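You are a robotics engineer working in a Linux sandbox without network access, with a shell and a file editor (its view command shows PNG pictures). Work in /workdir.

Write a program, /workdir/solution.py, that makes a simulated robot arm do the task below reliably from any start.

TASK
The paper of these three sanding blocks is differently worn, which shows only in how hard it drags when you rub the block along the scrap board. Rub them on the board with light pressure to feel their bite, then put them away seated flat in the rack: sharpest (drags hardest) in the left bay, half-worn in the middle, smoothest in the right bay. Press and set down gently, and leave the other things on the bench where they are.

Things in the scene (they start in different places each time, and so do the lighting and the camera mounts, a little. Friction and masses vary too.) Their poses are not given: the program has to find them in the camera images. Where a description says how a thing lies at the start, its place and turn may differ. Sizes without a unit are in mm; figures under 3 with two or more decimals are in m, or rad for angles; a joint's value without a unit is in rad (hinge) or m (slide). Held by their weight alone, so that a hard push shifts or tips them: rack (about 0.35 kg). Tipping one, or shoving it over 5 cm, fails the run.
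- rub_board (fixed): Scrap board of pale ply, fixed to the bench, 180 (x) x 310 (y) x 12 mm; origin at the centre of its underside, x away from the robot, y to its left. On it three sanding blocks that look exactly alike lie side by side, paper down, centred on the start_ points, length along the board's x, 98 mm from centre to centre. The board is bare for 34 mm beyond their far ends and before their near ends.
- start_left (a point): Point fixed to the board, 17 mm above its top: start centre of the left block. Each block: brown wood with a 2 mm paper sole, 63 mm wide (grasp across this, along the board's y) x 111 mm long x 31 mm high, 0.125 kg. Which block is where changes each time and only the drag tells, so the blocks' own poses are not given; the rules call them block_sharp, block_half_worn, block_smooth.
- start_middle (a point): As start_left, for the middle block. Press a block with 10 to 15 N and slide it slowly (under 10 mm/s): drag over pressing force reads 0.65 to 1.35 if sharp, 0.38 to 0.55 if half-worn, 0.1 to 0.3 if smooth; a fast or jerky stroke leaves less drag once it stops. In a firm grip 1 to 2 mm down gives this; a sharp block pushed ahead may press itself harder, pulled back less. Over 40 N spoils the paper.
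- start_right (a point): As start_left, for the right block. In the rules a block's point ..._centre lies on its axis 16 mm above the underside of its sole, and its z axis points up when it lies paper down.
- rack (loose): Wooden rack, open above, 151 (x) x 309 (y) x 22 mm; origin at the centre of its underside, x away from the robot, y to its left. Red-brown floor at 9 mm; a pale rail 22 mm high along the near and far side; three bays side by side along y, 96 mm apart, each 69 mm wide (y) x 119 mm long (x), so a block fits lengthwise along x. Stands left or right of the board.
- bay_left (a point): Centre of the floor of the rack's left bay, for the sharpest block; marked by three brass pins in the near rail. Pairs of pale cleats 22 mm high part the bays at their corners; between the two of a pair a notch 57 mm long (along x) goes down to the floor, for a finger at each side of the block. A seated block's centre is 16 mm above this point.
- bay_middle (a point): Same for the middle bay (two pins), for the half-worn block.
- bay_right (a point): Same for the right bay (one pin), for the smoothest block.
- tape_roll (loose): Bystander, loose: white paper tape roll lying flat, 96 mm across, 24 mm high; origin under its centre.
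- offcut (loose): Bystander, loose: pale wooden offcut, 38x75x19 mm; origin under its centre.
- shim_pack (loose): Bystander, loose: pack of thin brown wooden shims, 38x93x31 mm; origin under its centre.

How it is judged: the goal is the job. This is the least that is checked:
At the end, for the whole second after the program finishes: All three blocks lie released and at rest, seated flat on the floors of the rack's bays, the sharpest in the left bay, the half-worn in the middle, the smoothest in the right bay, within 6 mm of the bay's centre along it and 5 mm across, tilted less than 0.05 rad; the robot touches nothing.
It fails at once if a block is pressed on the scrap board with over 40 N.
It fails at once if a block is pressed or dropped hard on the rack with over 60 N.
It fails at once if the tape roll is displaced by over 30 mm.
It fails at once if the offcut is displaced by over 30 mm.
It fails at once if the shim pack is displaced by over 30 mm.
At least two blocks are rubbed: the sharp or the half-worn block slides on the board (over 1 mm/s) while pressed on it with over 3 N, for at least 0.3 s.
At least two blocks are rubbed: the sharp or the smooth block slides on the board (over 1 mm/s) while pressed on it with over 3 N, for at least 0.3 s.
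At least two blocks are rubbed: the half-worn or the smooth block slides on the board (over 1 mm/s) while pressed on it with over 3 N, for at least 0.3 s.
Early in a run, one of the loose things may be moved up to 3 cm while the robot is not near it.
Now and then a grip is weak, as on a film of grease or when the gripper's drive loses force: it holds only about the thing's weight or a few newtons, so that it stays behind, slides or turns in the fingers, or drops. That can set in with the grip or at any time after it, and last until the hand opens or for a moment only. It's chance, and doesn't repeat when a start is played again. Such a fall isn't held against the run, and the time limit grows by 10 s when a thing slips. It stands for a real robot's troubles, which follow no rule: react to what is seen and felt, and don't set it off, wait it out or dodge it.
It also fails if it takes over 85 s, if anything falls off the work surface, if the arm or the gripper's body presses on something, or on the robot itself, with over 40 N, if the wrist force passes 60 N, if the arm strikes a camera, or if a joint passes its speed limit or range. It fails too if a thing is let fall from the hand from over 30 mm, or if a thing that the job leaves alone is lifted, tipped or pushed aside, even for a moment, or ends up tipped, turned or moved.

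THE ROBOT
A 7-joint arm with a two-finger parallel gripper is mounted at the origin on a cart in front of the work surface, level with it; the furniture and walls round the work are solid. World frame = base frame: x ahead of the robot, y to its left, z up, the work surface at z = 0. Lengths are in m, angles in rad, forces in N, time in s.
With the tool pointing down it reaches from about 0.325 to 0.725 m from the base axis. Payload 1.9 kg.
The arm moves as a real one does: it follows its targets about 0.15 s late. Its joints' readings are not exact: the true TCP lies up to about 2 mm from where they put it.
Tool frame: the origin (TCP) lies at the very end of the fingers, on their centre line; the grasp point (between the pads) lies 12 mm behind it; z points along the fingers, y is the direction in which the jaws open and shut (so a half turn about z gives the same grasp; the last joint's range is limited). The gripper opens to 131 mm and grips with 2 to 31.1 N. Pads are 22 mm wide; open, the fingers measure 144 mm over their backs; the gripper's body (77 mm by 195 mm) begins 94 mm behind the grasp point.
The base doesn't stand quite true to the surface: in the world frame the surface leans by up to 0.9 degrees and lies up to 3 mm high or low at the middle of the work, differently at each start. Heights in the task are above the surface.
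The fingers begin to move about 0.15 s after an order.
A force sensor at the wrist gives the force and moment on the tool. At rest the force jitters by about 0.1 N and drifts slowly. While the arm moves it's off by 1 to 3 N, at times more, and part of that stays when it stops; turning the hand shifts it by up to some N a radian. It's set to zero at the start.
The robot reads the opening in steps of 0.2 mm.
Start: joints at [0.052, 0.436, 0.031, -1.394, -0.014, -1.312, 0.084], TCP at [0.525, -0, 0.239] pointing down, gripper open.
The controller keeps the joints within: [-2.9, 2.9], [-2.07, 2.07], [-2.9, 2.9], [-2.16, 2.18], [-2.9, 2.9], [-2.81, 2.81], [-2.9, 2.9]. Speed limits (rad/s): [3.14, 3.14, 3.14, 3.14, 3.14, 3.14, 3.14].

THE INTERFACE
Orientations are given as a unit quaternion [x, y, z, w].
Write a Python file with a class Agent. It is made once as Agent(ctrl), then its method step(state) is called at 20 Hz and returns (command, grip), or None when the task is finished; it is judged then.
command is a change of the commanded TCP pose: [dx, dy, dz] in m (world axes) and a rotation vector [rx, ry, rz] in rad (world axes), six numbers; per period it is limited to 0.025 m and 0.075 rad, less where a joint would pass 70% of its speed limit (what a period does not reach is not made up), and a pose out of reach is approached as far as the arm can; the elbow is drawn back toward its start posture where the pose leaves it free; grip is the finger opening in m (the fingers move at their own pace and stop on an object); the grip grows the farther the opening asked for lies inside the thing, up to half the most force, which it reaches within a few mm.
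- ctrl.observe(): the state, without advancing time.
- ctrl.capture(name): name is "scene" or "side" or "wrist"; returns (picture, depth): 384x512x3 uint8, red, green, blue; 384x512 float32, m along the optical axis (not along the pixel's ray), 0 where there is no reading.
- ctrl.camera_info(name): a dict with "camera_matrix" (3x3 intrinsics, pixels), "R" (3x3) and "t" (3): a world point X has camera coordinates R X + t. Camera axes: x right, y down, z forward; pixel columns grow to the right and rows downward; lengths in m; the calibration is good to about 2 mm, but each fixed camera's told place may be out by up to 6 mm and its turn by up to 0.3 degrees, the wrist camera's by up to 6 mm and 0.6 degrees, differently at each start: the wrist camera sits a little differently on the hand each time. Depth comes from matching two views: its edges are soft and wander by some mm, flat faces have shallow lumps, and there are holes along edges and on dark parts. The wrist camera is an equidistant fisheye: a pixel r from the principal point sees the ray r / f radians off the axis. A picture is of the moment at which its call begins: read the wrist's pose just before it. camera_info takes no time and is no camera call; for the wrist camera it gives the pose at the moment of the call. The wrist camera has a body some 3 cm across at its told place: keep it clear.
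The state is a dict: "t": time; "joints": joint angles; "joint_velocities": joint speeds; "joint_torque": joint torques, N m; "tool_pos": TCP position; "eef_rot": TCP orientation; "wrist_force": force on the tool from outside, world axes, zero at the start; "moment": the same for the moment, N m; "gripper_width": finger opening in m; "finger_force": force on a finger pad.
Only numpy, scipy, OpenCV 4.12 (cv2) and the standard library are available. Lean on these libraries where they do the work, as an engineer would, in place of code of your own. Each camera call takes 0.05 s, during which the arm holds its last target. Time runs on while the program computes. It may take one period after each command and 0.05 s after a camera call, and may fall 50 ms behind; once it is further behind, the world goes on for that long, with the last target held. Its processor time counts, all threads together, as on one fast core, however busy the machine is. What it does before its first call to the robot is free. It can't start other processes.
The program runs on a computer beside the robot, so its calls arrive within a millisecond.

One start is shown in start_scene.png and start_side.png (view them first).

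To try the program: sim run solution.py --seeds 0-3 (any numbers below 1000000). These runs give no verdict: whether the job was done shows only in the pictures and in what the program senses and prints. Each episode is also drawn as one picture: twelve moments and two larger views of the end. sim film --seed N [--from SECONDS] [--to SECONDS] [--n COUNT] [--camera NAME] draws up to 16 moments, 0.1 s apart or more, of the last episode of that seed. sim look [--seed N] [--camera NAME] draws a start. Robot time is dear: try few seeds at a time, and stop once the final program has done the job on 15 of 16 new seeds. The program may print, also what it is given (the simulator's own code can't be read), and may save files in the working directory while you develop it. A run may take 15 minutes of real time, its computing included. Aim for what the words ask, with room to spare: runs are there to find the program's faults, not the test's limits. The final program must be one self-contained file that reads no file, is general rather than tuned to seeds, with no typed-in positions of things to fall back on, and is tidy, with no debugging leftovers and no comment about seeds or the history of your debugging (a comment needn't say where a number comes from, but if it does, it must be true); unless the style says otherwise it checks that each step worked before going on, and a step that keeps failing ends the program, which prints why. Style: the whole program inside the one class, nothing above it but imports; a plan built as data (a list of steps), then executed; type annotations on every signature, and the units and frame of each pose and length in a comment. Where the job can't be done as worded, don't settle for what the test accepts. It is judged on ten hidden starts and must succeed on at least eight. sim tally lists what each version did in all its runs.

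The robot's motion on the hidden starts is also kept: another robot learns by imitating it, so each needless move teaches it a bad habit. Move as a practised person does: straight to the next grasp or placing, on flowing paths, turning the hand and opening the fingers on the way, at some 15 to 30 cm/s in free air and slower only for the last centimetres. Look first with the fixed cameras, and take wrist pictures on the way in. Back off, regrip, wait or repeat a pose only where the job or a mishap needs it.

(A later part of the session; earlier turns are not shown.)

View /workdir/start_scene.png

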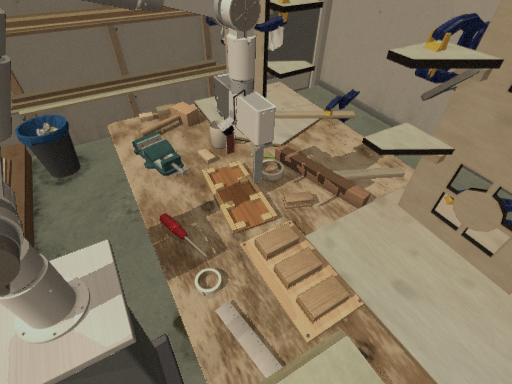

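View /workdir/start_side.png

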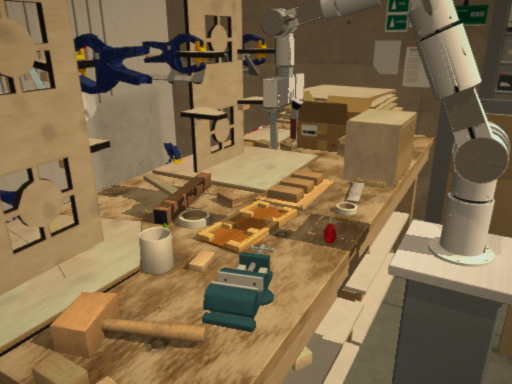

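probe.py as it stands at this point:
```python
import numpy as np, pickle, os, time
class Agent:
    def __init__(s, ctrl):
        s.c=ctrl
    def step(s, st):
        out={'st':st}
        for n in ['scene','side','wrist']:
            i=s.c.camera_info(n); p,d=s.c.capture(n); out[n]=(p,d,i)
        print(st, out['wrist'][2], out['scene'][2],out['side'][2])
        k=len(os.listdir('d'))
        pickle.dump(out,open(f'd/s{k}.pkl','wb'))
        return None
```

```bash
cd /workdir; cat > solution.py <<'E'
import itertools
from collections import Counter, deque
from dataclasses import dataclass
from typing import Any, Callable, Generator, Iterator, NamedTuple

import cv2
import numpy as np
from scipy import optimize, special
from scipy.spatial.transform import Rotation


class Agent:
    """Rubs three sanding blocks on a board and racks them by how hard they drag.

    Units are m, rad, N and s. A "pose" is a 4x4 matrix, in the world frame unless its comment
    names another. A "six" is a hand pose as [position, rotation vector], in the world frame.
    Hand frame: the tool frame given a half turn about x (origin at the TCP, z up, jaws along y).
    Block frame: origin at the centre of the top face, x along the length, z up.
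    Board and rack frames: origin at the centre of the underside, x away from the robot, z up.
    """

    # The things: lengths in m, each in the thing's own frame.
    BLOCK_HALF = (0.0555, 0.0315)  # half length, half width
    BLOCK_HEIGHT = 0.031
    BOARD_TOP = 0.012
    START_Y = (0.098, 0.0, -0.098)
    RACK_HALF = (0.0755, 0.1545)
    RACK_FLOOR = 0.009
    RACK_RAIL = 0.022
    BAY_HALF = (0.0595, 0.0345)
    NOTCH_HALF = 0.0285  # along x
    BAY_Y = (0.096, 0.0, -0.096)  # left, middle, right
    BITE_BANDS = ((0.65, 1.35), (0.38, 0.55), (0.1, 0.3))  # drag / press that belongs in each bay

    # The robot.
    PERIOD = 0.05  # s
    START_SIX = (0.525, 0.0, 0.2385, 0.0, 0.0, 0.0)  # the controller's first target (m, rad; world)
    TOOL_TO_HAND = Rotation.from_rotvec([np.pi, 0.0, 0.0])
    PAD_HALF = 0.011  # m, hand x
    PAD_TOP = 0.064  # m, hand z of the ledge where a pad ends
    FINGER_THICKNESS = 0.0065  # m, hand y

    # The way of working.
    OPENINGS = (0.088, 0.080, 0.072)  # m between the pads round a block, the preferred one first
    SHUT = 0.045  # m asked of the fingers to hold a block
    GRASP_DEPTHS = (0.022, 0.014)  # m of the fingertips below a block's top, the preferred first
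    CLEAR_HEIGHT = 0.050  # m above the bench at which fingertips or a sole pass over any block
    TRAVEL_HEIGHT = 0.072  # m above the bench of the fingertips or a carried sole
    LOOK_HEIGHT = 0.17  # m above the bench of the fingertips when searching
    PEAK_SPEED = 0.32  # m/s
    PRESS = 12.5  # N on the board
    RUB_SPEED = 0.008  # m/s
    RUB_LENGTH = 0.008  # m that a block must slide
    MAX_TRIES = 4

    class Trouble(Exception):
        """A step did not work; the message says why."""

    class Step(NamedTuple):
        action: Callable[..., Iterator[None]]
        block: "Agent.Block | None" = None

    class View(NamedTuple):
        points: np.ndarray  # rows x columns x 3, m, world; NaN where there is no depth
        eye: np.ndarray  # the camera's place, m, world
        hand: np.ndarray  # the hand's pose at that moment

    @dataclass(eq=False)
    class Block:
        name: str
        home: np.ndarray  # pose at its start point on the board
        pose: np.ndarray  # pose where it was last known to be
        held: np.ndarray | None = None  # pose in the hand frame, while it is gripped
        bite: float | None = None  # drag / press
        bay: int | None = None  # the bay it belongs in
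        stowed: int | None = None  # the bay it was put in

    def __init__(self, ctrl: Any) -> None:
        cv2.setNumThreads(1)
        self.ctrl = ctrl
        self.state: dict = {}
        self.hand = np.eye(4)  # measured pose
        self.clock = 0.0  # s of motion played so far
        self.sent = np.array(self.START_SIX)  # six last commanded
        self.goal = self.sent.copy()  # six reached once all glides have ended
        self.glides: list[tuple[float, float, np.ndarray]] = []  # start s, duration s, change of six
        self.grip = self.OPENINGS[0]  # m
        self.forces: deque = deque(maxlen=4)  # latest wrist forces, N, world
        self.tare = np.zeros(3)  # wrist force of the free hand, N, world
        self.rays: dict[str, np.ndarray] = {}  # per camera: pixel rays at unit depth, camera frame
        self.mount_error = np.zeros(3)  # how far the wrist camera misplaces things, m, hand frame
        self.bench = np.eye(4)  # pose with its xy plane on the bench top
        self.rack = np.eye(4)  # pose
        self.blocks: list[Agent.Block] = []
        self.plan = [self.Step(self._survey)]
        self.run = self._execute()

    # ------------------------------------------------------------------ plan and execution

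    def step(self, state: dict) -> tuple[np.ndarray, float] | None:
        """Advances the plan by one period: returns the change of pose (world) and the opening (m)."""
        elapsed = state["t"] - self.state.get("t", state["t"])
        self.clock += min(elapsed, 2 * self.PERIOD)
        self.state = state
        self.hand = self._hand_pose(state)
        self.forces.append(state["wrist_force"])
        try:
            next(self.run)
        except StopIteration:
            return None
        return self._command(), self.grip

    def _make_plan(self) -> list[Step]:
        """Each block is rubbed and racked in one grasp, beginning with the one next to the rack."""
        distances = [np.linalg.norm(block.pose[:2, 3] - self.rack[:2, 3]) for block in self.blocks]
        return [self.Step(action, self.blocks[i]) for i in np.argsort(distances)
                for action in (self._pick, self._rub, self._place, self._check)]

    def _execute(self) -> Iterator[None]:
        """Runs the steps in turn. A failed one is put back behind the steps that mend it."""
        failures: Counter = Counter()
        while self.plan:
            step = self.plan.pop(0)
            try:
                yield from step.action(step.block) if step.block else step.action()
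            except self.Trouble as trouble:
                label = step.action.__name__.strip("_") + (f" {step.block.name}" if step.block else "")
                failures[label] += 1
                if failures[label] >= self.MAX_TRIES:
                    print(f"Giving up: '{label}' keeps failing: {trouble}")
                    self._halt()
                    yield from self._wait(0.3)
                    return
                print(f"{self.state['t']:.1f} s, '{label}': {trouble}; trying again")
                self.plan[:0] = [*self._remedy(step), step]
        yield from self._finish_glides()
        print("Done:", ", ".join(f"{b.name} drags {b.bite:.2f}, bay {b.stowed + 1}" for b in self.blocks))

    def _remedy(self, step: Step) -> list[Step]:
        """The steps after which a failed one can be tried again."""
        regain = [self._let_go, self._find]
        actions = {
            self._pick: regain,
            self._rub: regain + [self._pick],
            self._place: [] if step.block and step.block.held is not None else regain + [self._pick],
            self._check: [self._find, self._pick, self._place],
        }.get(step.action, [])
        if step.action == self._place and step.block.held is None:
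            actions = [self._put_back] + actions
        return [self.Step(action, step.block) for action in actions]

    # ------------------------------------------------------------------ steps

    def _survey(self) -> Iterator[None]:
        """Finds the bench, the blocks and the rack from the start pose and lays out the plan."""
        scene = self._capture("scene")
        yield
        self.mount_error += self._measure_mount_error(self._capture("wrist"))
        wrist = self._capture("wrist")
        self.bench = self._see_bench(wrist)
        points = np.vstack([self._into(self._see_bench(scene), scene.points).reshape(-1, 3),
                            self._into(self.bench, wrist.points).reshape(-1, 3)])
        reach, turns = (0.2, 0.36), np.radians(np.arange(-36, 37, 3))
        block_top = self.BOARD_TOP + self.BLOCK_HEIGHT
        board, board_score = self._search(points, block_top, self._row_outline, reach, turns)
        rack, rack_score = self._search(points, self.RACK_RAIL, self._rail_outline, reach, turns)
        if min(board_score, rack_score) < 0.35:
            raise self.Trouble("the blocks or the rack are not to be seen")
        self.rack = self.bench @ rack
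        for name, y in zip(("left block", "middle block", "right block"), self.START_Y):
            home = self.bench @ board @ self._shift(0, y, block_top)
            self.blocks.append(self.Block(name, home, home))
        self.plan += self._make_plan()

    def _pick(self, block: Block) -> Iterator[None]:
        """Swings over to the block, takes a picture on the way in, comes down and grips it."""
        self.grip = self.OPENINGS[0]
        arrival = yield from self._travel(block.pose @ self._shift(0, 0, -self.GRASP_DEPTHS[0]), 0.0)
        yield from self._wait(arrival - 0.45 - self.clock)
        view = self._capture("wrist")
        seen = self._see_block(view, block.pose)
        if seen is None:
            yield from self._finish_glides()
            view = self._capture("wrist")
            seen = self._see_block(view, block.pose)
        if seen is None:
            raise self.Trouble("the block is not where it was expected")
        block.pose = seen
        grasp, self.grip = self._choose_grasp(view, seen)
        self._aim(grasp, 0.4)
        self._glide_to_height(grasp[2, 3], 0.85)
        if (yield from self._finish_glides(max_push=8.0)):
            raise self.Trouble("a finger met something on the way down")
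        yield
        self.grip = self.SHUT
        yield from self._wait(0.2)
        self.tare = np.mean(self.forces, axis=0)
        yield from self._wait(0.3)
        if not self._is_holding():
            raise self.Trouble("the fingers did not close on the block")
        block.held = np.linalg.inv(self.hand) @ seen
        block.stowed = None
        self._look_at_held(block, self._capture("wrist"))

    def _rub(self, block: Block) -> Iterator[None]:
        """Presses the held block on the board, draws it slowly back and reads drag over press."""
        ahead = block.home[:3, 0]  # the board's x axis, world
        if np.linalg.norm(block.pose[:2, 3] - block.home[:2, 3]) > 0.02:
            yield from self._return_home(block)
        held, start = block.held, self._to_six(self.hand)
        samples = []  # m slid, N of drag, N of press
        stroking, deadline = False, self.clock + 7.0
        while not samples or samples[-1][0] < self.RUB_LENGTH:
            force = self.state["wrist_force"] - self.tare
            press, moved = force @ self.bench[:3, 2], self._to_six(self.hand) - start
            if moved[2] < -0.004 or press > 28.0 or self.clock > deadline:
                raise self.Trouble("the block slides in the fingers or will not be rubbed")
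            stroking = stroking or press > 0.7 * self.PRESS
            self.goal[2] -= np.clip(5e-5 * (self.PRESS - press), -6e-4, 4e-4)
            # Drag bends the arm; turning against that keeps the sole flat.
            self.goal[3:] -= 0.15 * moved[3:]
            if stroking:
                self.goal[:3] -= ahead * self.RUB_SPEED * self.PERIOD
                samples.append((-moved[:3] @ ahead, force @ ahead, press))
            yield
        self._look_at_held(block, self._capture("wrist"))
        if np.linalg.norm(block.held[:3, 3] - held[:3, 3]) > 0.003:
            raise self.Trouble("the block slid in the fingers while it was rubbed")
        slid, drag, press = np.array(samples).T
        steady = slid > 0.4 * self.RUB_LENGTH
        self._glide(np.r_[self.hand[:3, 3], start[3:]] - self.goal, 0.3)
        self._grade(block, float(np.median(drag[steady] / press[steady])))
        yield from self._wait(0.15)

    def _grade(self, block: Block, bite: float) -> None:
        """Gives the rubbed blocks their bays, and plans to move any that this shows to lie wrong."""
        block.bite = bite
        rubbed = [b for b in self.blocks if b.bite is not None]
        rubbed = [rubbed[i] for i in np.argsort([-b.bite for b in rubbed])]
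        options = list(itertools.combinations(range(len(self.BAY_Y)), len(rubbed)))
        misfits = [sum(abs(b.bite - np.clip(b.bite, *self.BITE_BANDS[bay])) for b, bay in zip(rubbed, bays))
                   for bays in options]
        for b, bay in zip(rubbed, options[np.argmin(misfits)]):
            b.bay = bay
        wrong = [b for b in rubbed if b.stowed not in (None, b.bay)]
        if wrong:
            if wrong[0].bay > wrong[0].stowed:
                wrong.reverse()
            moves = [self.Step(action, b) for b in wrong for action in (self._pick, self._place, self._check)]
            self.plan[:0] = [self.Step(self._let_go, block), *moves, self.Step(self._pick, block)]

    def _place(self, block: Block) -> Iterator[None]:
        """Carries the block to its bay, lines it up by sight, lowers it to the floor and lets go."""
        seat = self._shift(0, self.BAY_Y[block.bay], self.RACK_FLOOR + self.BLOCK_HEIGHT)  # rack frame
        hang = self.BLOCK_HEIGHT - block.held[2, 3]  # m of the sole below the fingertips
        arrival = yield from self._travel(self.rack @ seat @ np.linalg.inv(block.held), hang, block)
        yield from self._wait(arrival - 0.5 - self.clock, block)
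        # First picture on the way in, second with the sole about to enter the bay.
        for height, duration, pause in ((0.024, 0.7, 0.55), (0.002, 0.8, 0.0)):  # m over the seat, s, s
            view = self._capture("wrist")
            self._look_at_held(block, view)
            yield
            self._look_at_rack(view)
            seated = self.rack @ seat @ np.linalg.inv(block.held)  # hand pose
            offset = np.linalg.norm(seated[:2, 3] - self.goal[:2])
            self._aim(seated, 0.3 + 8 * offset)
            yield from self._wait(8 * (offset - 0.004), block)
            self._glide_to_height(seated[2, 3] + height, duration)
            yield from self._wait(pause, block)
        self.tare = np.mean(self.forces, axis=0)
        if not (yield from self._finish_glides(block, max_push=5.0)):
            yield from self._touch_down(0.008, 0.008)
        if self.hand[2, 3] - seated[2, 3] > 0.005:
            self._require_held(block)
            raise self.Trouble("the block caught on the edge of its bay")
        block.pose, block.stowed = self.rack @ seat, block.bay
        yield from self._open(block)

    def _check(self, block: Block) -> Iterator[None]:
        """Lifts the hand off the rack and sees that the block lies seated in its bay."""
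        yield from self._rise(0.0)
        view = self._capture("wrist")
        seen = self._see_block(view, block.pose)
        if seen is None:
            raise self.Trouble("the block is not in its bay")
        block.pose = seen
        yield
        self._look_at_rack(view)
        seat = self.rack @ self._shift(0, self.BAY_Y[block.bay], self.RACK_FLOOR + self.BLOCK_HEIGHT)
        error = np.abs(self._to_six(np.linalg.inv(seat) @ seen))
        if np.any(error > (0.006, 0.005, 0.003, 0.04, 0.04, 0.1)):
            raise self.Trouble("the block is not seated")

    def _let_go(self, block: Block) -> Iterator[None]:
        """Takes the load off the arm and opens the fingers round a block that rests on something."""
        self._halt()
        yield from self._wait(0.15)
        yield from self._open(block)

    def _put_back(self, block: Block) -> Iterator[None]:
        """Sets a block that has shifted too far in the fingers down on its place on the board."""
        self._halt()
        if self._is_holding():
            hang = self.BLOCK_HALF[0]  # m that it may reach below the fingertips
            yield from self._travel(block.home @ self._shift(0, 0, -self.GRASP_DEPTHS[0]), hang)
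            yield from self._finish_glides()
            self.tare = np.mean(self.forces, axis=0)
            yield from self._touch_down(0.04, self.goal[2] - block.home[2, 3] + self.GRASP_DEPTHS[0])
            block.pose = block.home

    def _find(self, block: Block) -> Iterator[None]:
        """Looks for a block that is not where it should be: from close by, then from higher up."""
        yield from self._rise(0.0)
        for attempt in range(2):
            if attempt:
                above = self._shift(*block.pose[:2, 3] - (0.03, 0.0), self.LOOK_HEIGHT)
                self._glide(self._to_six(above) - self.goal, 1.0)
            yield from self._finish_glides()
            found = self._see_all_blocks(self._capture("wrist"))
            others = [b.pose[:3, 3] for b in self.blocks if b is not block]
            strays = [pose for pose in found if np.linalg.norm(others - pose[:3, 3], axis=1).min() > 0.025]
            if strays:
                distances = [np.linalg.norm(pose[:3, 3] - block.pose[:3, 3]) for pose in strays]
                block.pose = strays[np.argmin(distances)]
                return
        raise self.Trouble("the block is nowhere to be seen lying flat side up")

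    # ------------------------------------------------------------------ parts of steps

    def _is_holding(self) -> bool:
        return abs(self.state["gripper_width"] - 2 * self.BLOCK_HALF[1]) < 0.005

    def _require_held(self, block: Block | None) -> None:
        """Fails if the fingers have lost the block they should carry."""
        if block and not self._is_holding():
            block.pose, block.held = self.hand @ block.held, None
            raise self.Trouble("the block slipped out of the fingers")

    def _look_at_held(self, block: Block, view: View) -> None:
        """Updates the block's pose in the hand, and fails if it is no longer fit to work with."""
        block.pose, block.held = view.hand @ block.held, None
        seen = self._see_block(view, block.pose)
        if seen is None:
            raise self.Trouble("the block is not seen between the fingers")
        block.pose = seen
        held = np.linalg.inv(view.hand) @ seen
        x, _, z, _, pitch, _ = self._to_six(held)
        if abs(x) > 0.018 or not 0.004 < z < self.BLOCK_HEIGHT - 0.001 or abs(pitch) > 0.3:
            raise self.Trouble("the block has shifted in the fingers")
        block.held = held

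    def _look_at_rack(self, view: View) -> None:
        seen = self._see_rack(view, self.rack)
        if seen is None:
            raise self.Trouble("the rack is not to be seen")
        self.rack = seen

    def _choose_grasp(self, view: View, pose: np.ndarray) -> tuple[np.ndarray, float]:
        """The hand pose and opening (m) for which the fingers have most room beside a block."""
        x, y, z = self._into(pose, view.points).reshape(-1, 3).T
        own_hand = self._into(view.hand, view.points)[..., 2].ravel() > -0.012
        near = (np.abs(x) < 0.04) & (np.abs(y) < 0.06) & ~own_hand
        x, y, z = x[near], np.abs(y[near]), z[near]
        options = list(itertools.product(self.GRASP_DEPTHS, (0.0, 0.012, -0.012), self.OPENINGS))
        for depth, along, opening in options:
            in_the_way = ((np.abs(x - along) < self.PAD_HALF + 0.002) & (z > -depth - 0.002)
                          & (y > opening / 2 - 0.001) & (y < opening / 2 + self.FINGER_THICKNESS + 0.002))
            if np.count_nonzero(in_the_way) < 40:
                break
        else:
            depth, along, opening = self.GRASP_DEPTHS[-1], 0.0, self.OPENINGS[-1]
        return pose @ self._shift(along, 0, -depth), opening

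    def _return_home(self, block: Block) -> Iterator[None]:
        """Takes the held block back to its start point, where there is board enough for a stroke."""
        rest = block.home @ np.linalg.inv(block.held)  # hand pose
        self._glide_to_height(rest[2, 3] + 0.006, 0.3)
        yield from self._wait(0.2)
        self._aim(rest, 0.5)
        yield from self._wait(0.4)
        self._glide_to_height(rest[2, 3], 0.4)
        yield from self._finish_glides()
        yield from self._wait(0.15)

    def _open(self, block: Block) -> Iterator[None]:
        block.held, self.grip = None, self.OPENINGS[1]
        deadline = self.clock + 1.0
        while self.state["gripper_width"] < 2 * self.BLOCK_HALF[1] + 0.003 and self.clock < deadline:
            yield

    # ------------------------------------------------------------------ motion

    def _glide(self, change: np.ndarray, duration: float) -> None:
        """Adds a minimum-jerk change of six (world); glides that overlap blend into one path."""
        self.glides.append((self.clock, duration, change))
        self.goal = self.goal + change

    def _glide_to_height(self, z: float, duration: float) -> None:
        """Glides the TCP to a world z (m)."""
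        self._glide(np.array([0, 0, z - self.goal[2], 0, 0, 0]), duration)

    def _aim(self, pose: np.ndarray, duration: float) -> None:
        """Glides to a hand pose in everything but height."""
        self._glide((self._to_six(pose) - self.goal) * (1, 1, 0, 1, 1, 1), duration)

    def _halt(self) -> None:
        """Makes the hand's present pose its target."""
        self.glides, self.goal = [], self._to_six(self.hand)

    def _rise(self, hang: float, carried: Block | None = None) -> Iterator[None]:
        """Starts up to travel height; returns once what hangs (m) below the TCP clears the blocks."""
        bench_z = self.goal[2] - self._into(self.bench, self.goal[:3])[2]  # m, world
        floor = max(bench_z, self.hand[2, 3] - 0.03 if hang else bench_z)
        climb = bench_z + self.TRAVEL_HEIGHT + hang - self.goal[2]
        if climb > 0.003:
            self._glide_to_height(self.goal[2] + climb, 0.3 + 5 * climb)
        while self.sent[2] < bench_z + self.CLEAR_HEIGHT + hang:
            self._require_held(carried)
            yield

    def _travel(self, pose: np.ndarray, hang: float,
                carried: Block | None = None) -> Generator[None, None, float]:
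        """Rises and starts across to travel height over a hand pose; returns the arrival time (s)."""
        yield from self._rise(hang, carried)
        above = self._to_six(pose)
        above[2] += max(self.TRAVEL_HEIGHT + hang - self._into(self.bench, above[:3])[2], 0.045)
        change = above - self.goal
        duration = max(0.5, 0.15 + 1.875 * np.linalg.norm(change[:3]) / self.PEAK_SPEED,
                       1.6 * np.linalg.norm(change[3:]))
        self._glide(change, duration)
        return self.clock + duration

    def _touch_down(self, speed: float, reach: float) -> Iterator[None]:
        """Lowers the hand at a speed (m/s) until it feels support or has gone the reach (m)."""
        lowest = self.goal[2] - reach
        while self.state["wrist_force"][2] - self.tare[2] < 2.5 and self.goal[2] > lowest:
            self.goal[2] -= speed * self.PERIOD
            yield
        self.goal[2] = self.hand[2, 3]

    def _wait(self, duration: float, carried: Block | None = None) -> Iterator[None]:
        end = self.clock + duration - 1e-6
        while self.clock < end:
            self._require_held(carried)
            yield

    def _finish_glides(self, carried: Block | None = None,
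                       max_push: float = np.inf) -> Generator[None, None, bool]:
        """Plays the glides out. Halts and returns True if pushed up by more than max_push (N)."""
        free = np.mean(self.forces, axis=0)[2]
        while self.glides:
            self._require_held(carried)
            if self.state["wrist_force"][2] - free > max_push:
                self._halt()
                return True
            yield
        return False

    def _command(self) -> np.ndarray:
        """The change of pose (m, rad; world) from the last target to the glides' next point."""
        target, now = self.goal.copy(), self.clock + self.PERIOD
        self.glides = [glide for glide in self.glides if glide[0] + glide[1] > now]
        for start, duration, change in self.glides:
            u = (now - start) / duration
            target -= change * (1 - u ** 3 * (10 - 15 * u + 6 * u * u))
        change = target - self.sent
        excess = max(1.0, np.linalg.norm(change[:3]) / 0.022, np.linalg.norm(change[3:]) / 0.07)
        before, self.sent = self.sent, self.sent + change / excess
        turn = Rotation.from_rotvec(self.sent[3:]) * Rotation.from_rotvec(before[3:]).inv()
        return np.r_[self.sent[:3] - before[:3], turn.as_rotvec()]

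    # ------------------------------------------------------------------ seeing

    def _capture(self, camera: str) -> View:
        """Takes a depth picture and turns every second row and column of it into world points."""
        hand = self._hand_pose(self.ctrl.observe())
        info = self.ctrl.camera_info(camera)
        depth = self.ctrl.capture(camera)[1]
        if camera not in self.rays:
            pixels = np.mgrid[:depth.shape[0]:2, :depth.shape[1]:2][::-1].transpose(1, 2, 0)
            rays = (pixels - info["camera_matrix"][:2, 2]) / np.diag(info["camera_matrix"])[:2]
            if camera == "wrist":
                angle = np.linalg.norm(rays, axis=2, keepdims=True) + 1e-9
                rays *= np.tan(angle) / angle
            self.rays[camera] = np.dstack([rays, np.ones(rays.shape[:2])])
        eye = -info["R"].T @ info["t"]
        if camera == "wrist":
            eye -= hand[:3, :3] @ self.mount_error
        depth = depth[::2, ::2, None]
        return self.View(eye + (self.rays[camera] @ info["R"]) * np.where(depth > 0, depth, np.nan), eye, hand)

    def _measure_mount_error(self, view: View) -> np.ndarray:
        """How far (m, hand frame) the open fingers appear from where they are."""
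        x, y, z = self._into(view.hand, view.points).reshape(-1, 3).T
        fingers = (np.abs(x) < 0.025) & (z > 0.01) & (z < self.PAD_TOP + 0.012) & (np.abs(y) < 0.085)
        x, y, z = x[fingers], y[fingers], z[fingers]
        pads = z < self.PAD_TOP - 0.015
        if min(np.count_nonzero(pads & (y > 0)), np.count_nonzero(pads & (y < 0))) < 50:
            raise self.Trouble("the wrist camera does not see the fingers")
        front = np.percentile(x[pads], 85)
        flat = (x < front - 0.004) & (x > front - 0.016)
        left, right = np.median(y[pads & flat & (y > 0)]), np.median(y[pads & flat & (y < 0)])
        recess = np.where(y > 0, y - left, right - y)  # m behind the pad's face
        ledge = flat & ~pads & (recess > 0.0008) & (recess < 0.002)
        top = np.median(z[ledge]) if ledge.any() else self.PAD_TOP
        return np.clip([front - self.PAD_HALF, (left + right) / 2, top - self.PAD_TOP], -0.008, 0.008)

    def _see_bench(self, view: View) -> np.ndarray:
        """The pose of the bench top, with its origin below the hand's start."""
        origin = self._shift(*self.START_SIX[:2], 0.0)
        points = self._into(origin, view.points[::2, ::2]).reshape(-1, 3)
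        points = points[np.all(np.abs(points) < (0.22, 0.4, 0.03), axis=1)]
        plane = self._fit_plane(points, np.percentile(points[:, 2], 25), (0.008, 0.006, 0.004, 0.003, 0.003))
        if plane is None:
            raise self.Trouble("the bench is not to be seen")
        return origin @ plane

    def _see_block(self, view: View, guess: np.ndarray) -> np.ndarray | None:
        """The pose of the block that lies within a centimetre or two of a guessed pose."""
        points = self._into(guess, view.points).reshape(-1, 3)
        core = points[np.all(np.abs(points) < (0.04, 0.02, 0.02), axis=1)]
        if len(core) < 100:
            return None
        plane = self._fit_plane(core, np.median(core[:, 2]), (0.012, 0.006, 0.003, 0.002))
        if plane is None:
            return None
        pose = guess @ plane
        points = self._into(pose, view.points)
        points = points[self._unhidden(points, 0.005)]
        on_top = special.expit((points[:, 2] + 0.003) / 0.001)
        crossings = self._crossings(points, self._into(pose, view.eye), (0.0,))
        fit = self._fit_outline(crossings, on_top, self._block_outline)
        return None if fit is None else pose @ fit

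    def _see_all_blocks(self, view: View) -> list[np.ndarray]:
        """The poses of all block tops in view, however they are turned or tilted."""
        heights = self._into(self.bench, view.points)[..., 2]
        untried = (heights > 0.02) & (heights < 0.1) & (self._into(view.hand, view.points)[..., 2] < -0.012)
        untried = cv2.erode(untried.astype(np.uint8), np.ones((9, 9), np.uint8)).astype(bool)
        poses = []
        for row, column in 8 * np.argwhere(untried[::8, ::8]):
            if not untried[row, column]:
                continue
            seed = self._shift(*view.points[row, column])
            patch = self._into(seed, view.points[max(row - 4, 0):row + 5, max(column - 4, 0):column + 5])
            plane = self._fit_plane(patch.reshape(-1, 3), 0.0, (0.02, 0.0015))
            if plane is None or plane[2, 2] < 0.7:
                continue
            pose = seed @ plane
            for _ in range(2):
                points = self._into(pose, view.points)
                labels = cv2.connectedComponents((np.abs(points[..., 2]) < 0.003).astype(np.uint8))[1]
                face = (labels == labels[row, column]) & (labels > 0)
                plane = self._fit_plane(points[face], 0.0, (0.003, 0.0015))
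                if plane is None:
                    break
                pose = pose @ plane
            else:
                untried &= ~face
                outline = self._into(pose, view.points[face])[:, :2].astype(np.float32)
                centre, size, degrees = cv2.minAreaRect(outline)
                if 0.05 < min(size) < 0.075 and 0.09 < max(size) < 0.13:
                    yaw = np.radians(degrees) + (np.pi / 2 if size[1] > size[0] else 0.0)
                    yaw = (yaw + np.pi / 2) % np.pi - np.pi / 2
                    poses.append(self._see_block(view, pose @ self._shift(*centre, 0.0, yaw)))
        return [pose for pose in poses if pose is not None]

    def _see_rack(self, view: View, guess: np.ndarray) -> np.ndarray | None:
        """The pose of the rack, which may have been moved a few centimetres from a guessed pose."""
        points = self._into(guess, view.points)
        usable = self._unhidden(points, self.RACK_RAIL + 0.008)
        usable &= (np.abs(points[..., 0]) < 0.14) & (np.abs(points[..., 1]) < 0.22)
        moved, _ = self._search(points[usable], self.RACK_RAIL, self._rail_outline,
                                (0.044, 0.044), np.radians(np.arange(-9, 10, 3)))
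        pose = guess @ moved
        points = self._into(pose, view.points[usable])
        distance = self._rail_outline(points[:, 0], points[:, 1])
        inner = (np.abs(distance) > 0.004) & (self._box(points[:, 0], points[:, 1], self.RACK_HALF) < -0.004)
        points[:, 2] -= np.where(distance < 0, self.RACK_RAIL, self.RACK_FLOOR)
        plane = self._fit_plane(points[inner], 0.0, (0.008, 0.004, 0.002))
        if plane is None:
            return None
        pose = pose @ plane
        points = self._into(pose, view.points[usable])
        halfway = (self.RACK_RAIL + self.RACK_FLOOR) / 2
        on_rail = special.expit((points[:, 2] - halfway) / 0.0015)
        crossings = self._crossings(points, self._into(pose, view.eye), (self.RACK_RAIL, halfway))
        fit = self._fit_outline(crossings, on_rail, self._rail_outline, coarse=0.008)
        return None if fit is None else pose @ fit

    def _search(self, points: np.ndarray, top: float, outline: Callable, reach: tuple[float, float],
                turns: np.ndarray) -> tuple[np.ndarray, float]:
        """Matches an outline standing `top` m high to points; returns its pose and a score up to 1.

        The points, the pose, the reach (m along x and y) and the turns share a frame on the bench.
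        """
        cell, half = 0.004, np.array([32, 44])  # m; cells from the template's centre to its edges
        span = half + np.round(np.array(reach) / cell).astype(int)
        points = points[points[:, 2] < 0.06]
        bins = [(np.arange(-n, n + 2) - 0.5) * cell for n in span]
        votes = np.where(np.abs(points[:, 2] - top) < 0.0065, 1.0, -1.0)
        shape = tuple(2 * span + 1)
        index = np.round(points[:, :2] / cell).astype(int) + span
        inside = np.all((index >= 0) & (index < shape), axis=1)
        index = np.ravel_multi_index(index[inside].T, shape)
        sums, counts = (np.bincount(index, w, np.prod(shape)) for w in (votes[inside], None))
        evidence = (sums / np.maximum(counts, 1)).reshape(shape).astype(np.float32)
        x, y = np.mgrid[-half[0]:half[0] + 1, -half[1]:half[1] + 1] * cell
        best, best_score = np.eye(4), -np.inf
        for turn in turns:
            c, s = np.cos(turn), np.sin(turn)
            distance = outline(c * x + s * y, c * y - s * x)
            on, beside = distance < 0, (distance >= 0) & (distance < 0.02)
            template = (on / on.sum() - beside / beside.sum()).astype(np.float32) / 2
            _, score, _, (column, row) = cv2.minMaxLoc(cv2.matchTemplate(evidence, template, cv2.TM_CCORR))
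            if score > best_score:
                best, best_score = self._shift(*((row, column) + half - span) * cell, 0.0, turn), score
        return best, best_score

    def _fit_outline(self, crossings: np.ndarray, inside: np.ndarray, outline: Callable,
                     coarse: float = 0.025) -> np.ndarray | None:
        """Slides and turns an outline until it holds just the pixels that are marked `inside`.

        crossings: levels x pixels x 2 (m), where the pixels' rays pass the levels of the outline.
        Returns the outline's pose in their frame, or None if it does not fit.
        """
        def distances(fit: np.ndarray, xy: np.ndarray) -> np.ndarray:
            x, y, c, s = xy[..., 0] - fit[0], xy[..., 1] - fit[1], np.cos(fit[2]), np.sin(fit[2])
            return outline(c * x + s * y, c * y - s * x).min(axis=0) + fit[3]

        def misfit(fit: np.ndarray, xy: np.ndarray, marks: np.ndarray, blur: float) -> np.ndarray:
            return special.expit(-distances(fit, xy) / blur) - marks

        fit = np.zeros(4)  # x (m), y (m), yaw (rad), shrinkage of the soft edges (m)
        for band, blur, count in ((coarse, 0.002, 1200), (0.005, 0.0008, 2500)):
            near = np.flatnonzero(np.abs(distances(fit, crossings)) < band)
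            if len(near) < 200:
                return None
            near = np.random.default_rng(0).permutation(near)[:count]
            result = optimize.least_squares(misfit, fit, args=(crossings[:, near], inside[near], blur),
                                            x_scale=(1e-3, 1e-3, 0.02, 1e-3), ftol=1e-3, max_nfev=15)
            fit = result.x
        if np.mean(np.abs(result.fun) > 0.5) > 0.17 or abs(fit[3]) > 0.0035:
            return None
        return self._shift(fit[0], fit[1], 0.0, fit[2])

    @staticmethod
    def _fit_plane(points: np.ndarray, height: float, tolerances: tuple[float, ...]) -> np.ndarray | None:
        """The pose, in the points' frame, of the plane near a height (m), by ever tighter fits."""
        design = np.c_[points[:, :2], np.ones(len(points))]
        plane = np.array([0.0, 0.0, height])
        for tolerance in tolerances:
            near = np.abs(points[:, 2] - design @ plane) < tolerance
            if np.count_nonzero(near) < 50:
                return None
            plane = np.linalg.lstsq(design[near], points[near, 2], rcond=None)[0]
        pose = Agent._shift(0.0, 0.0, plane[2])
        pose[:3, :3] = Rotation.align_vectors([[-plane[0], -plane[1], 1.0]], [[0.0, 0.0, 1.0]])[0].as_matrix()
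        return pose

    @staticmethod
    def _unhidden(points: np.ndarray, ceiling: float) -> np.ndarray:
        """Marks the pixels that have depth and are clear of anything above a z (m, points' frame)."""
        above = cv2.dilate((points[..., 2] > ceiling).astype(np.uint8), np.ones((5, 5), np.uint8))
        return np.isfinite(points[..., 2]) & (above == 0)

    @staticmethod
    def _crossings(points: np.ndarray, eye: np.ndarray, levels: tuple[float, ...]) -> np.ndarray:
        """The xy at which the rays from the eye to the points pass each z level (m, one frame)."""
        slopes = (points[:, :2] - eye[:2]) / (points[:, 2:] - eye[2])
        return np.stack([eye[:2] + slopes * (level - eye[2]) for level in levels])

    # ------------------------------------------------------------------ shapes and frames
    # An outline gives the signed distance (m, negative inside) of x, y (m, the thing's frame).

    @staticmethod
    def _box(x: np.ndarray, y: np.ndarray, half: tuple[float, float]) -> np.ndarray:
        return np.maximum(np.abs(x) - half[0], np.abs(y) - half[1])

    def _block_outline(self, x: np.ndarray, y: np.ndarray) -> np.ndarray:
        return self._box(x, y, self.BLOCK_HALF)

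    def _row_outline(self, x: np.ndarray, y: np.ndarray) -> np.ndarray:
        """The three blocks on their start points."""
        return np.min([self._block_outline(x, y - start) for start in self.START_Y], axis=0)

    def _rail_outline(self, x: np.ndarray, y: np.ndarray) -> np.ndarray:
        """The rack's rails and cleats."""
        bays = np.min([self._box(x, y - bay, self.BAY_HALF) for bay in self.BAY_Y], axis=0)
        return np.maximum(self._box(x, y, self.RACK_HALF), -np.minimum(bays, np.abs(x) - self.NOTCH_HALF))

    @staticmethod
    def _shift(x: float, y: float, z: float, yaw: float = 0.0) -> np.ndarray:
        """The pose that is shifted (m) and turned about z (rad) from its parent frame."""
        c, s = np.cos(yaw), np.sin(yaw)
        return np.array([[c, -s, 0, x], [s, c, 0, y], [0, 0, 1, z], [0, 0, 0, 1.0]])

    @staticmethod
    def _into(pose: np.ndarray, points: np.ndarray) -> np.ndarray:
        """Points (m) given in a pose's parent frame, in the pose's own frame."""
        return (points - pose[:3, 3]) @ pose[:3, :3]

    @staticmethod
    def _to_six(pose: np.ndarray) -> np.ndarray:
        return np.r_[pose[:3, 3], Rotation.from_matrix(pose[:3, :3]).as_rotvec()]

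    def _hand_pose(self, state: dict) -> np.ndarray:
        pose = self._shift(*state["tool_pos"])
        pose[:3, :3] = (Rotation.from_quat(state["eef_rot"]) * self.TOOL_TO_HAND).as_matrix()
        return pose
E
cat > off.py <<'E'
import pickle,time,numpy as np
from solution import Agent
np.set_printoptions(precision=1,suppress=True,linewidth=200)
class C:
    def observe(s): return s.o['st']
    def camera_info(s,n): return s.o[n][2]
    def capture(s,n): return s.o[n][:2]
six=lambda p:None if p is None else Agent._to_six(p)*1000
for k in (0,1,3,4,5,2):
    c=C();c.o=pickle.load(open(f'd/s{k}.pkl','rb'));a=Agent(c)
    S=a._search
    def s2(*x):
        r=S(*x);print('   score',round(r[1],2),end='');return r
    a._search=s2
    t=time.process_time();list(a._survey());print('\n',k,time.process_time()-t,a.mount_error*1000,six(a.bench))
    v=a._capture('wrist')
    t=time.process_time();r=a._see_rack(v,a.rack);print(' rack',six(a.rack),six(r),time.process_time()-t)
    for b in a.blocks:
        t=time.process_time();print(' ',six(b.pose),six(a._see_block(v,b.pose)),time.process_time()-t)
    t=time.process_time();print([six(p) for p in a._see_all_blocks(v)],time.process_time()-t)
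a._search=S
log,pics=pickle.load(open('d/p2.pkl','rb'))
for tag,st,p,d,i in pics:
    c.o={'st':st,'wrist':(p,d,i)};v=a._capture('wrist');print(tag,six(v.hand)[:3],six(a._see_rack(v,a.rack)),six(a._see_block(v,a.blocks[0].pose)))
E
python3 off.py
```

```text
   score 0.83   score 0.82
 0 0.23568038599999985 [-0.2 -0.4  3.2] [525.    0.   -3.6   7.1 -10.    0. ]
   score 0.82 rack [ 549.   168.    -2.2    7.7   -9.7 -104.7] [548.6 164.8  -2.3   7.7  -9.  -93.2] 0.05608789099999978
  [ 532.6 -114.3   38.6    7.1  -10.     0. ] [ 529.7 -114.4   39.1    1.7   -8.4   20.3] 0.021220616999999997
  [ 532.6 -212.3   37.9    7.1  -10.     0. ] [ 530.6 -211.9   38.4    9.4   -9.6   12.8] 0.018598739000000197
  [ 532.6 -310.3   37.2    7.1  -10.     0. ] [ 531.9 -308.9   37.6    8.1   -8.8   23. ] 0.02029250299999985
[array([ 529.7, -114.4,   39.1,    1.3,   -8.6,   20.3]), array([ 530.6, -211.9,   38.4,    7.9,   -8.9,   12.6]), array([ 531.9, -308.8,   37.6,    6.6,   -9.3,   23.4])] 0.09396451199999989
   score 0.79   score 0.74
 1 0.2613570410000001 [-5.1 -1.2 -0.3] [525.    0.   -2.4   4.   -1.    0. ]
   score 0.74 rack [ 541.  -212.    -3.2    4.1   -0.8 -104.7] [ 538.9 -211.6   -3.3    4.4    0.6 -123.2] 0.06991606200000033
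  [ 556.3  268.6   41.7    4.1   -0.7 -157.1] [ 558.2  265.1   42.4   11.1   -4.2 -161.7] 0.027907631000000155
  [ 541.   171.8   41.3    4.1   -0.7 -157.1] [ 542.6  169.9   41.9   -5.4   -3.1 -148.8] 0.025727186000000124
  [ 525.6   75.    40.9    4.1   -0.7 -157.1] [ 526.8   73.9   41.4    8.9    2.1 -158.6] 0.02623956599999966
[array([ 558.2,  265.1,   42.4,    9.3,   -6.2, -162.2]), array([ 542.7,  169.9,   41.9,   -6.2,   -2.1, -148.5]), array([ 526.8,   73.9,   41.4,   10.5,    1.1, -158.7])] 0.09799533199999999
   score 0.84   score 0.81
 3 0.21735546300000008 [-3.4 -2.   4.1] [525.    0.    2.5  15.    4.6   0. ]
   score 0.77 rack [ 521.  -228.    -0.9   15.1    4.2   52.4] [ 521.1 -225.2   -1.    15.4    4.1   48.8] 0.06227585500000021
  [ 527.4  200.8   48.5   14.8    5.4 -104.7] [ 529.4  195.1   48.7   16.3    5.  -125.1] 0.02509122400000008
  [ 517.2  103.3   47.1   14.8    5.4 -104.7] [ 518.4   99.7   47.3   16.8    8.3 -132.3] 0.02491354099999965
  [ 507.     5.9   45.7   14.8    5.4 -104.7] [ 505.4    4.5   45.9   12.7    6.3 -123.2] 0.024840863000000102
[array([ 529.4,  195.2,   48.8,   12.1,    5.3, -123.7]), array([ 518.4,   99.7,   47.3,   19.5,    7.9, -132.6]), array([ 505.4,    4.5,   45.8,   11.2,    6. , -123.2])] 0.08335612399999981
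   score 0.8   score 0.81
 4 0.1936205499999999 [ 3.3 -1.9 -2.4] [525.    0.   -3.1  10.6   1.9   0. ]
   score 0.8 rack [ 577.   128.    -1.9   10.5    2.5 -104.7] [ 575.6  127.4   -1.9   11.     3.5 -123.1] 0.06881038700000008
  [ 534.2 -118.6   38.6   10.6    2.2  -52.4] [ 535.2 -117.9   39.2   10.1    2.7  -75.2] 0.022026341999999755
  [ 529.1 -216.4   37.5   10.6    2.2  -52.4] [ 529.6 -215.1   38.3    7.3    4.7  -75.7] 0.021435396000000217
  [ 524.  -314.3   36.5   10.6    2.2  -52.4] [ 522.9 -312.7   37.4   10.8    6.3  -64.8] 0.02320840600000018
[array([ 529.6, -215.1,   38.3,    8.4,    3.9,  -75.4]), array([ 522.9, -312.7,   37.4,   11.1,    7.7,  -65.6]), array([ 535.2, -117.9,   39.2,    9.5,    3.4,  -75.4])] 0.09707800499999975
   score 0.75   score 0.76
 5 0.20782719900000002 [ 0.7 -0.5 -3.8] [525.    0.    3.6  -2.2  14.2   0. ]
   score 0.74 rack [ 545.  -244.     3.8   -2.9   14.1 -104.7] [ 546.3 -241.2    3.8   -2.4   14.8  -83.5] 0.06505087900000017
  [444.3 206.8  47.3  -0.3  14.4 261.8] [446.7 205.6  47.7  -4.5  16.3 235.7] 0.025501627999999776
  [469.6 112.1  47.1  -0.3  14.4 261.8] [470.7 110.8  47.5  -5.4  13.9 254.1] 0.02359917400000011
  [495.   17.4  47.   -0.3  14.4 261.8] [494.9  17.8  47.4   3.3  19.1 245.2] 0.025336577000000027
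[array([494.9,  17.8,  47.4,   2. ,  19. , 245.3]), array([470.6, 110.9,  47.5,  -5.1,  14.1, 251.1]), array([446.6, 205.7,  47.7,  -8.5,  13.4, 233.6])] 0.10623363900000005
   score 0.84   score 0.74
 2 0.2008180709999996 [-3.   3.7  1.4] [525.    0.    0.6   0.1  17.1   0. ]
   score 0.76 rack [577.  232.   -0.3  -0.4  17.1 -52.4] [576.2 229.4  -0.3  -0.5  17.  -27.8] 0.05059141300000025
  [504.6 -78.1  44.    0.5  17.1  52.4] [503.7 -74.6  44.6  -4.4  19.8  58.1] 0.020669488000000236
  [ 509.7 -176.    43.9    0.5   17.1   52.4] [ 509.3 -171.7   44.4    0.4   20.7   58.1] 0.019551643999999868
  [ 514.9 -273.9   43.8    0.5   17.1   52.4] [ 515.7 -268.2   44.2    0.9   16.3   44.1] 0.017206784999999947
[array([503.7, -74.5,  44.6, -10.1,  18.9,  58.6]), array([ 509.2, -171.7,   44.4,    0.1,   20.1,   58.3]), array([ 515.6, -268.3,   44.2,   -0.2,   14.7,   45.2])] 0.07661606200000026
moving [525.4  46.6 150.4] [576.3 229.5  -0.3   0.2  17.6 -28.9] [503.9 -74.2  44.3   5.4  19.1  50.2]
above [526.4  76.7  92.4] [576.3 229.6  -0.3   0.9  17.6 -28.4] [504.2 -73.2  44.1   1.6  19.6  54.5]
down [525.7  77.1  22.3] [599.7 219.6  -0.8   1.4  18.  -30.1] [504.7 -72.9  43.9  -0.8  17.6  64.9]
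held [529.2  82.1  22.2] [599.6 219.7  -0.8   1.6  18.1 -30.3] [504.7 -72.9  44.    6.2  19.9  59. ]
rubbed [526.5  81.8  22. ] [599.  219.   -0.8   1.5  18.  -38.4] [504.6 -72.8  43.9   1.5  18.3  62.6]
lifted [522.2  77.4  76.9] [599.  218.8  -0.8   0.9  17.7 -39.1] [504.3 -73.7  44.1   1.7  19.3  64.1]
rackmoving [ 531.9 -168.2   77.5] [601.8 218.9   0.3   2.8  18.3 -43.8] [506.1 -76.8  44.7  -0.3  17.2  57. ]
rack [ 534.8 -214.    77.3] None [506.4 -77.5  44.9   3.1  15.8  60.1]
racklow [ 534.4 -213.8   44.1] None [506.6 -78.   44.9   2.7  17.4  59.8]
moving [533.9 136.   91.2] [598.4 218.8  -0.8   0.4  17.2 -38.3] [503.9 -72.7  44.1   2.7  16.4  53.3]
above [541.7 173.7  92.3] [598.2 218.7  -0.8   0.4  17.6 -40. ] [503.8 -72.   44.1   4.2  16.2  72.2]
down [541.1 173.9  22.1] [598.4 219.1  -0.9   0.7  17.8 -39.1] None
held [543.4 171.4  22.1] [598.4 219.   -0.9   0.8  18.  -38.9] None
rubbed [541.5 172.5  22. ] [598.4 219.1  -0.9   0.7  18.  -38.9] None
lifted [537.4 174.5  76.4] [598.2 218.8  -0.9   0.5  17.4 -39.5] [504.1 -72.   44.   -4.9  18.   73.5]
moving [549.1 232.8  90.9] [597.8 219.   -0.9   0.2  17.2 -39.3] None
above [557.  270.7  92.3] [597.6 218.8  -0.9   0.2  17.9 -39. ] None
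down [557.2 270.8  20.7] [597.8 218.9  -1.    0.4  17.7 -39.6] None
held [557.  270.6  20.3] [597.8 218.9  -1.    0.4  17.5 -38.9] None
rubbed [553.1 271.2  10.3] [589.4 221.   -0.9   0.5  17.3 -30. ] None
lifted [552.8 271.2  69.8] [589.3 221.   -0.8   0.1  17.5 -28.8] None
```

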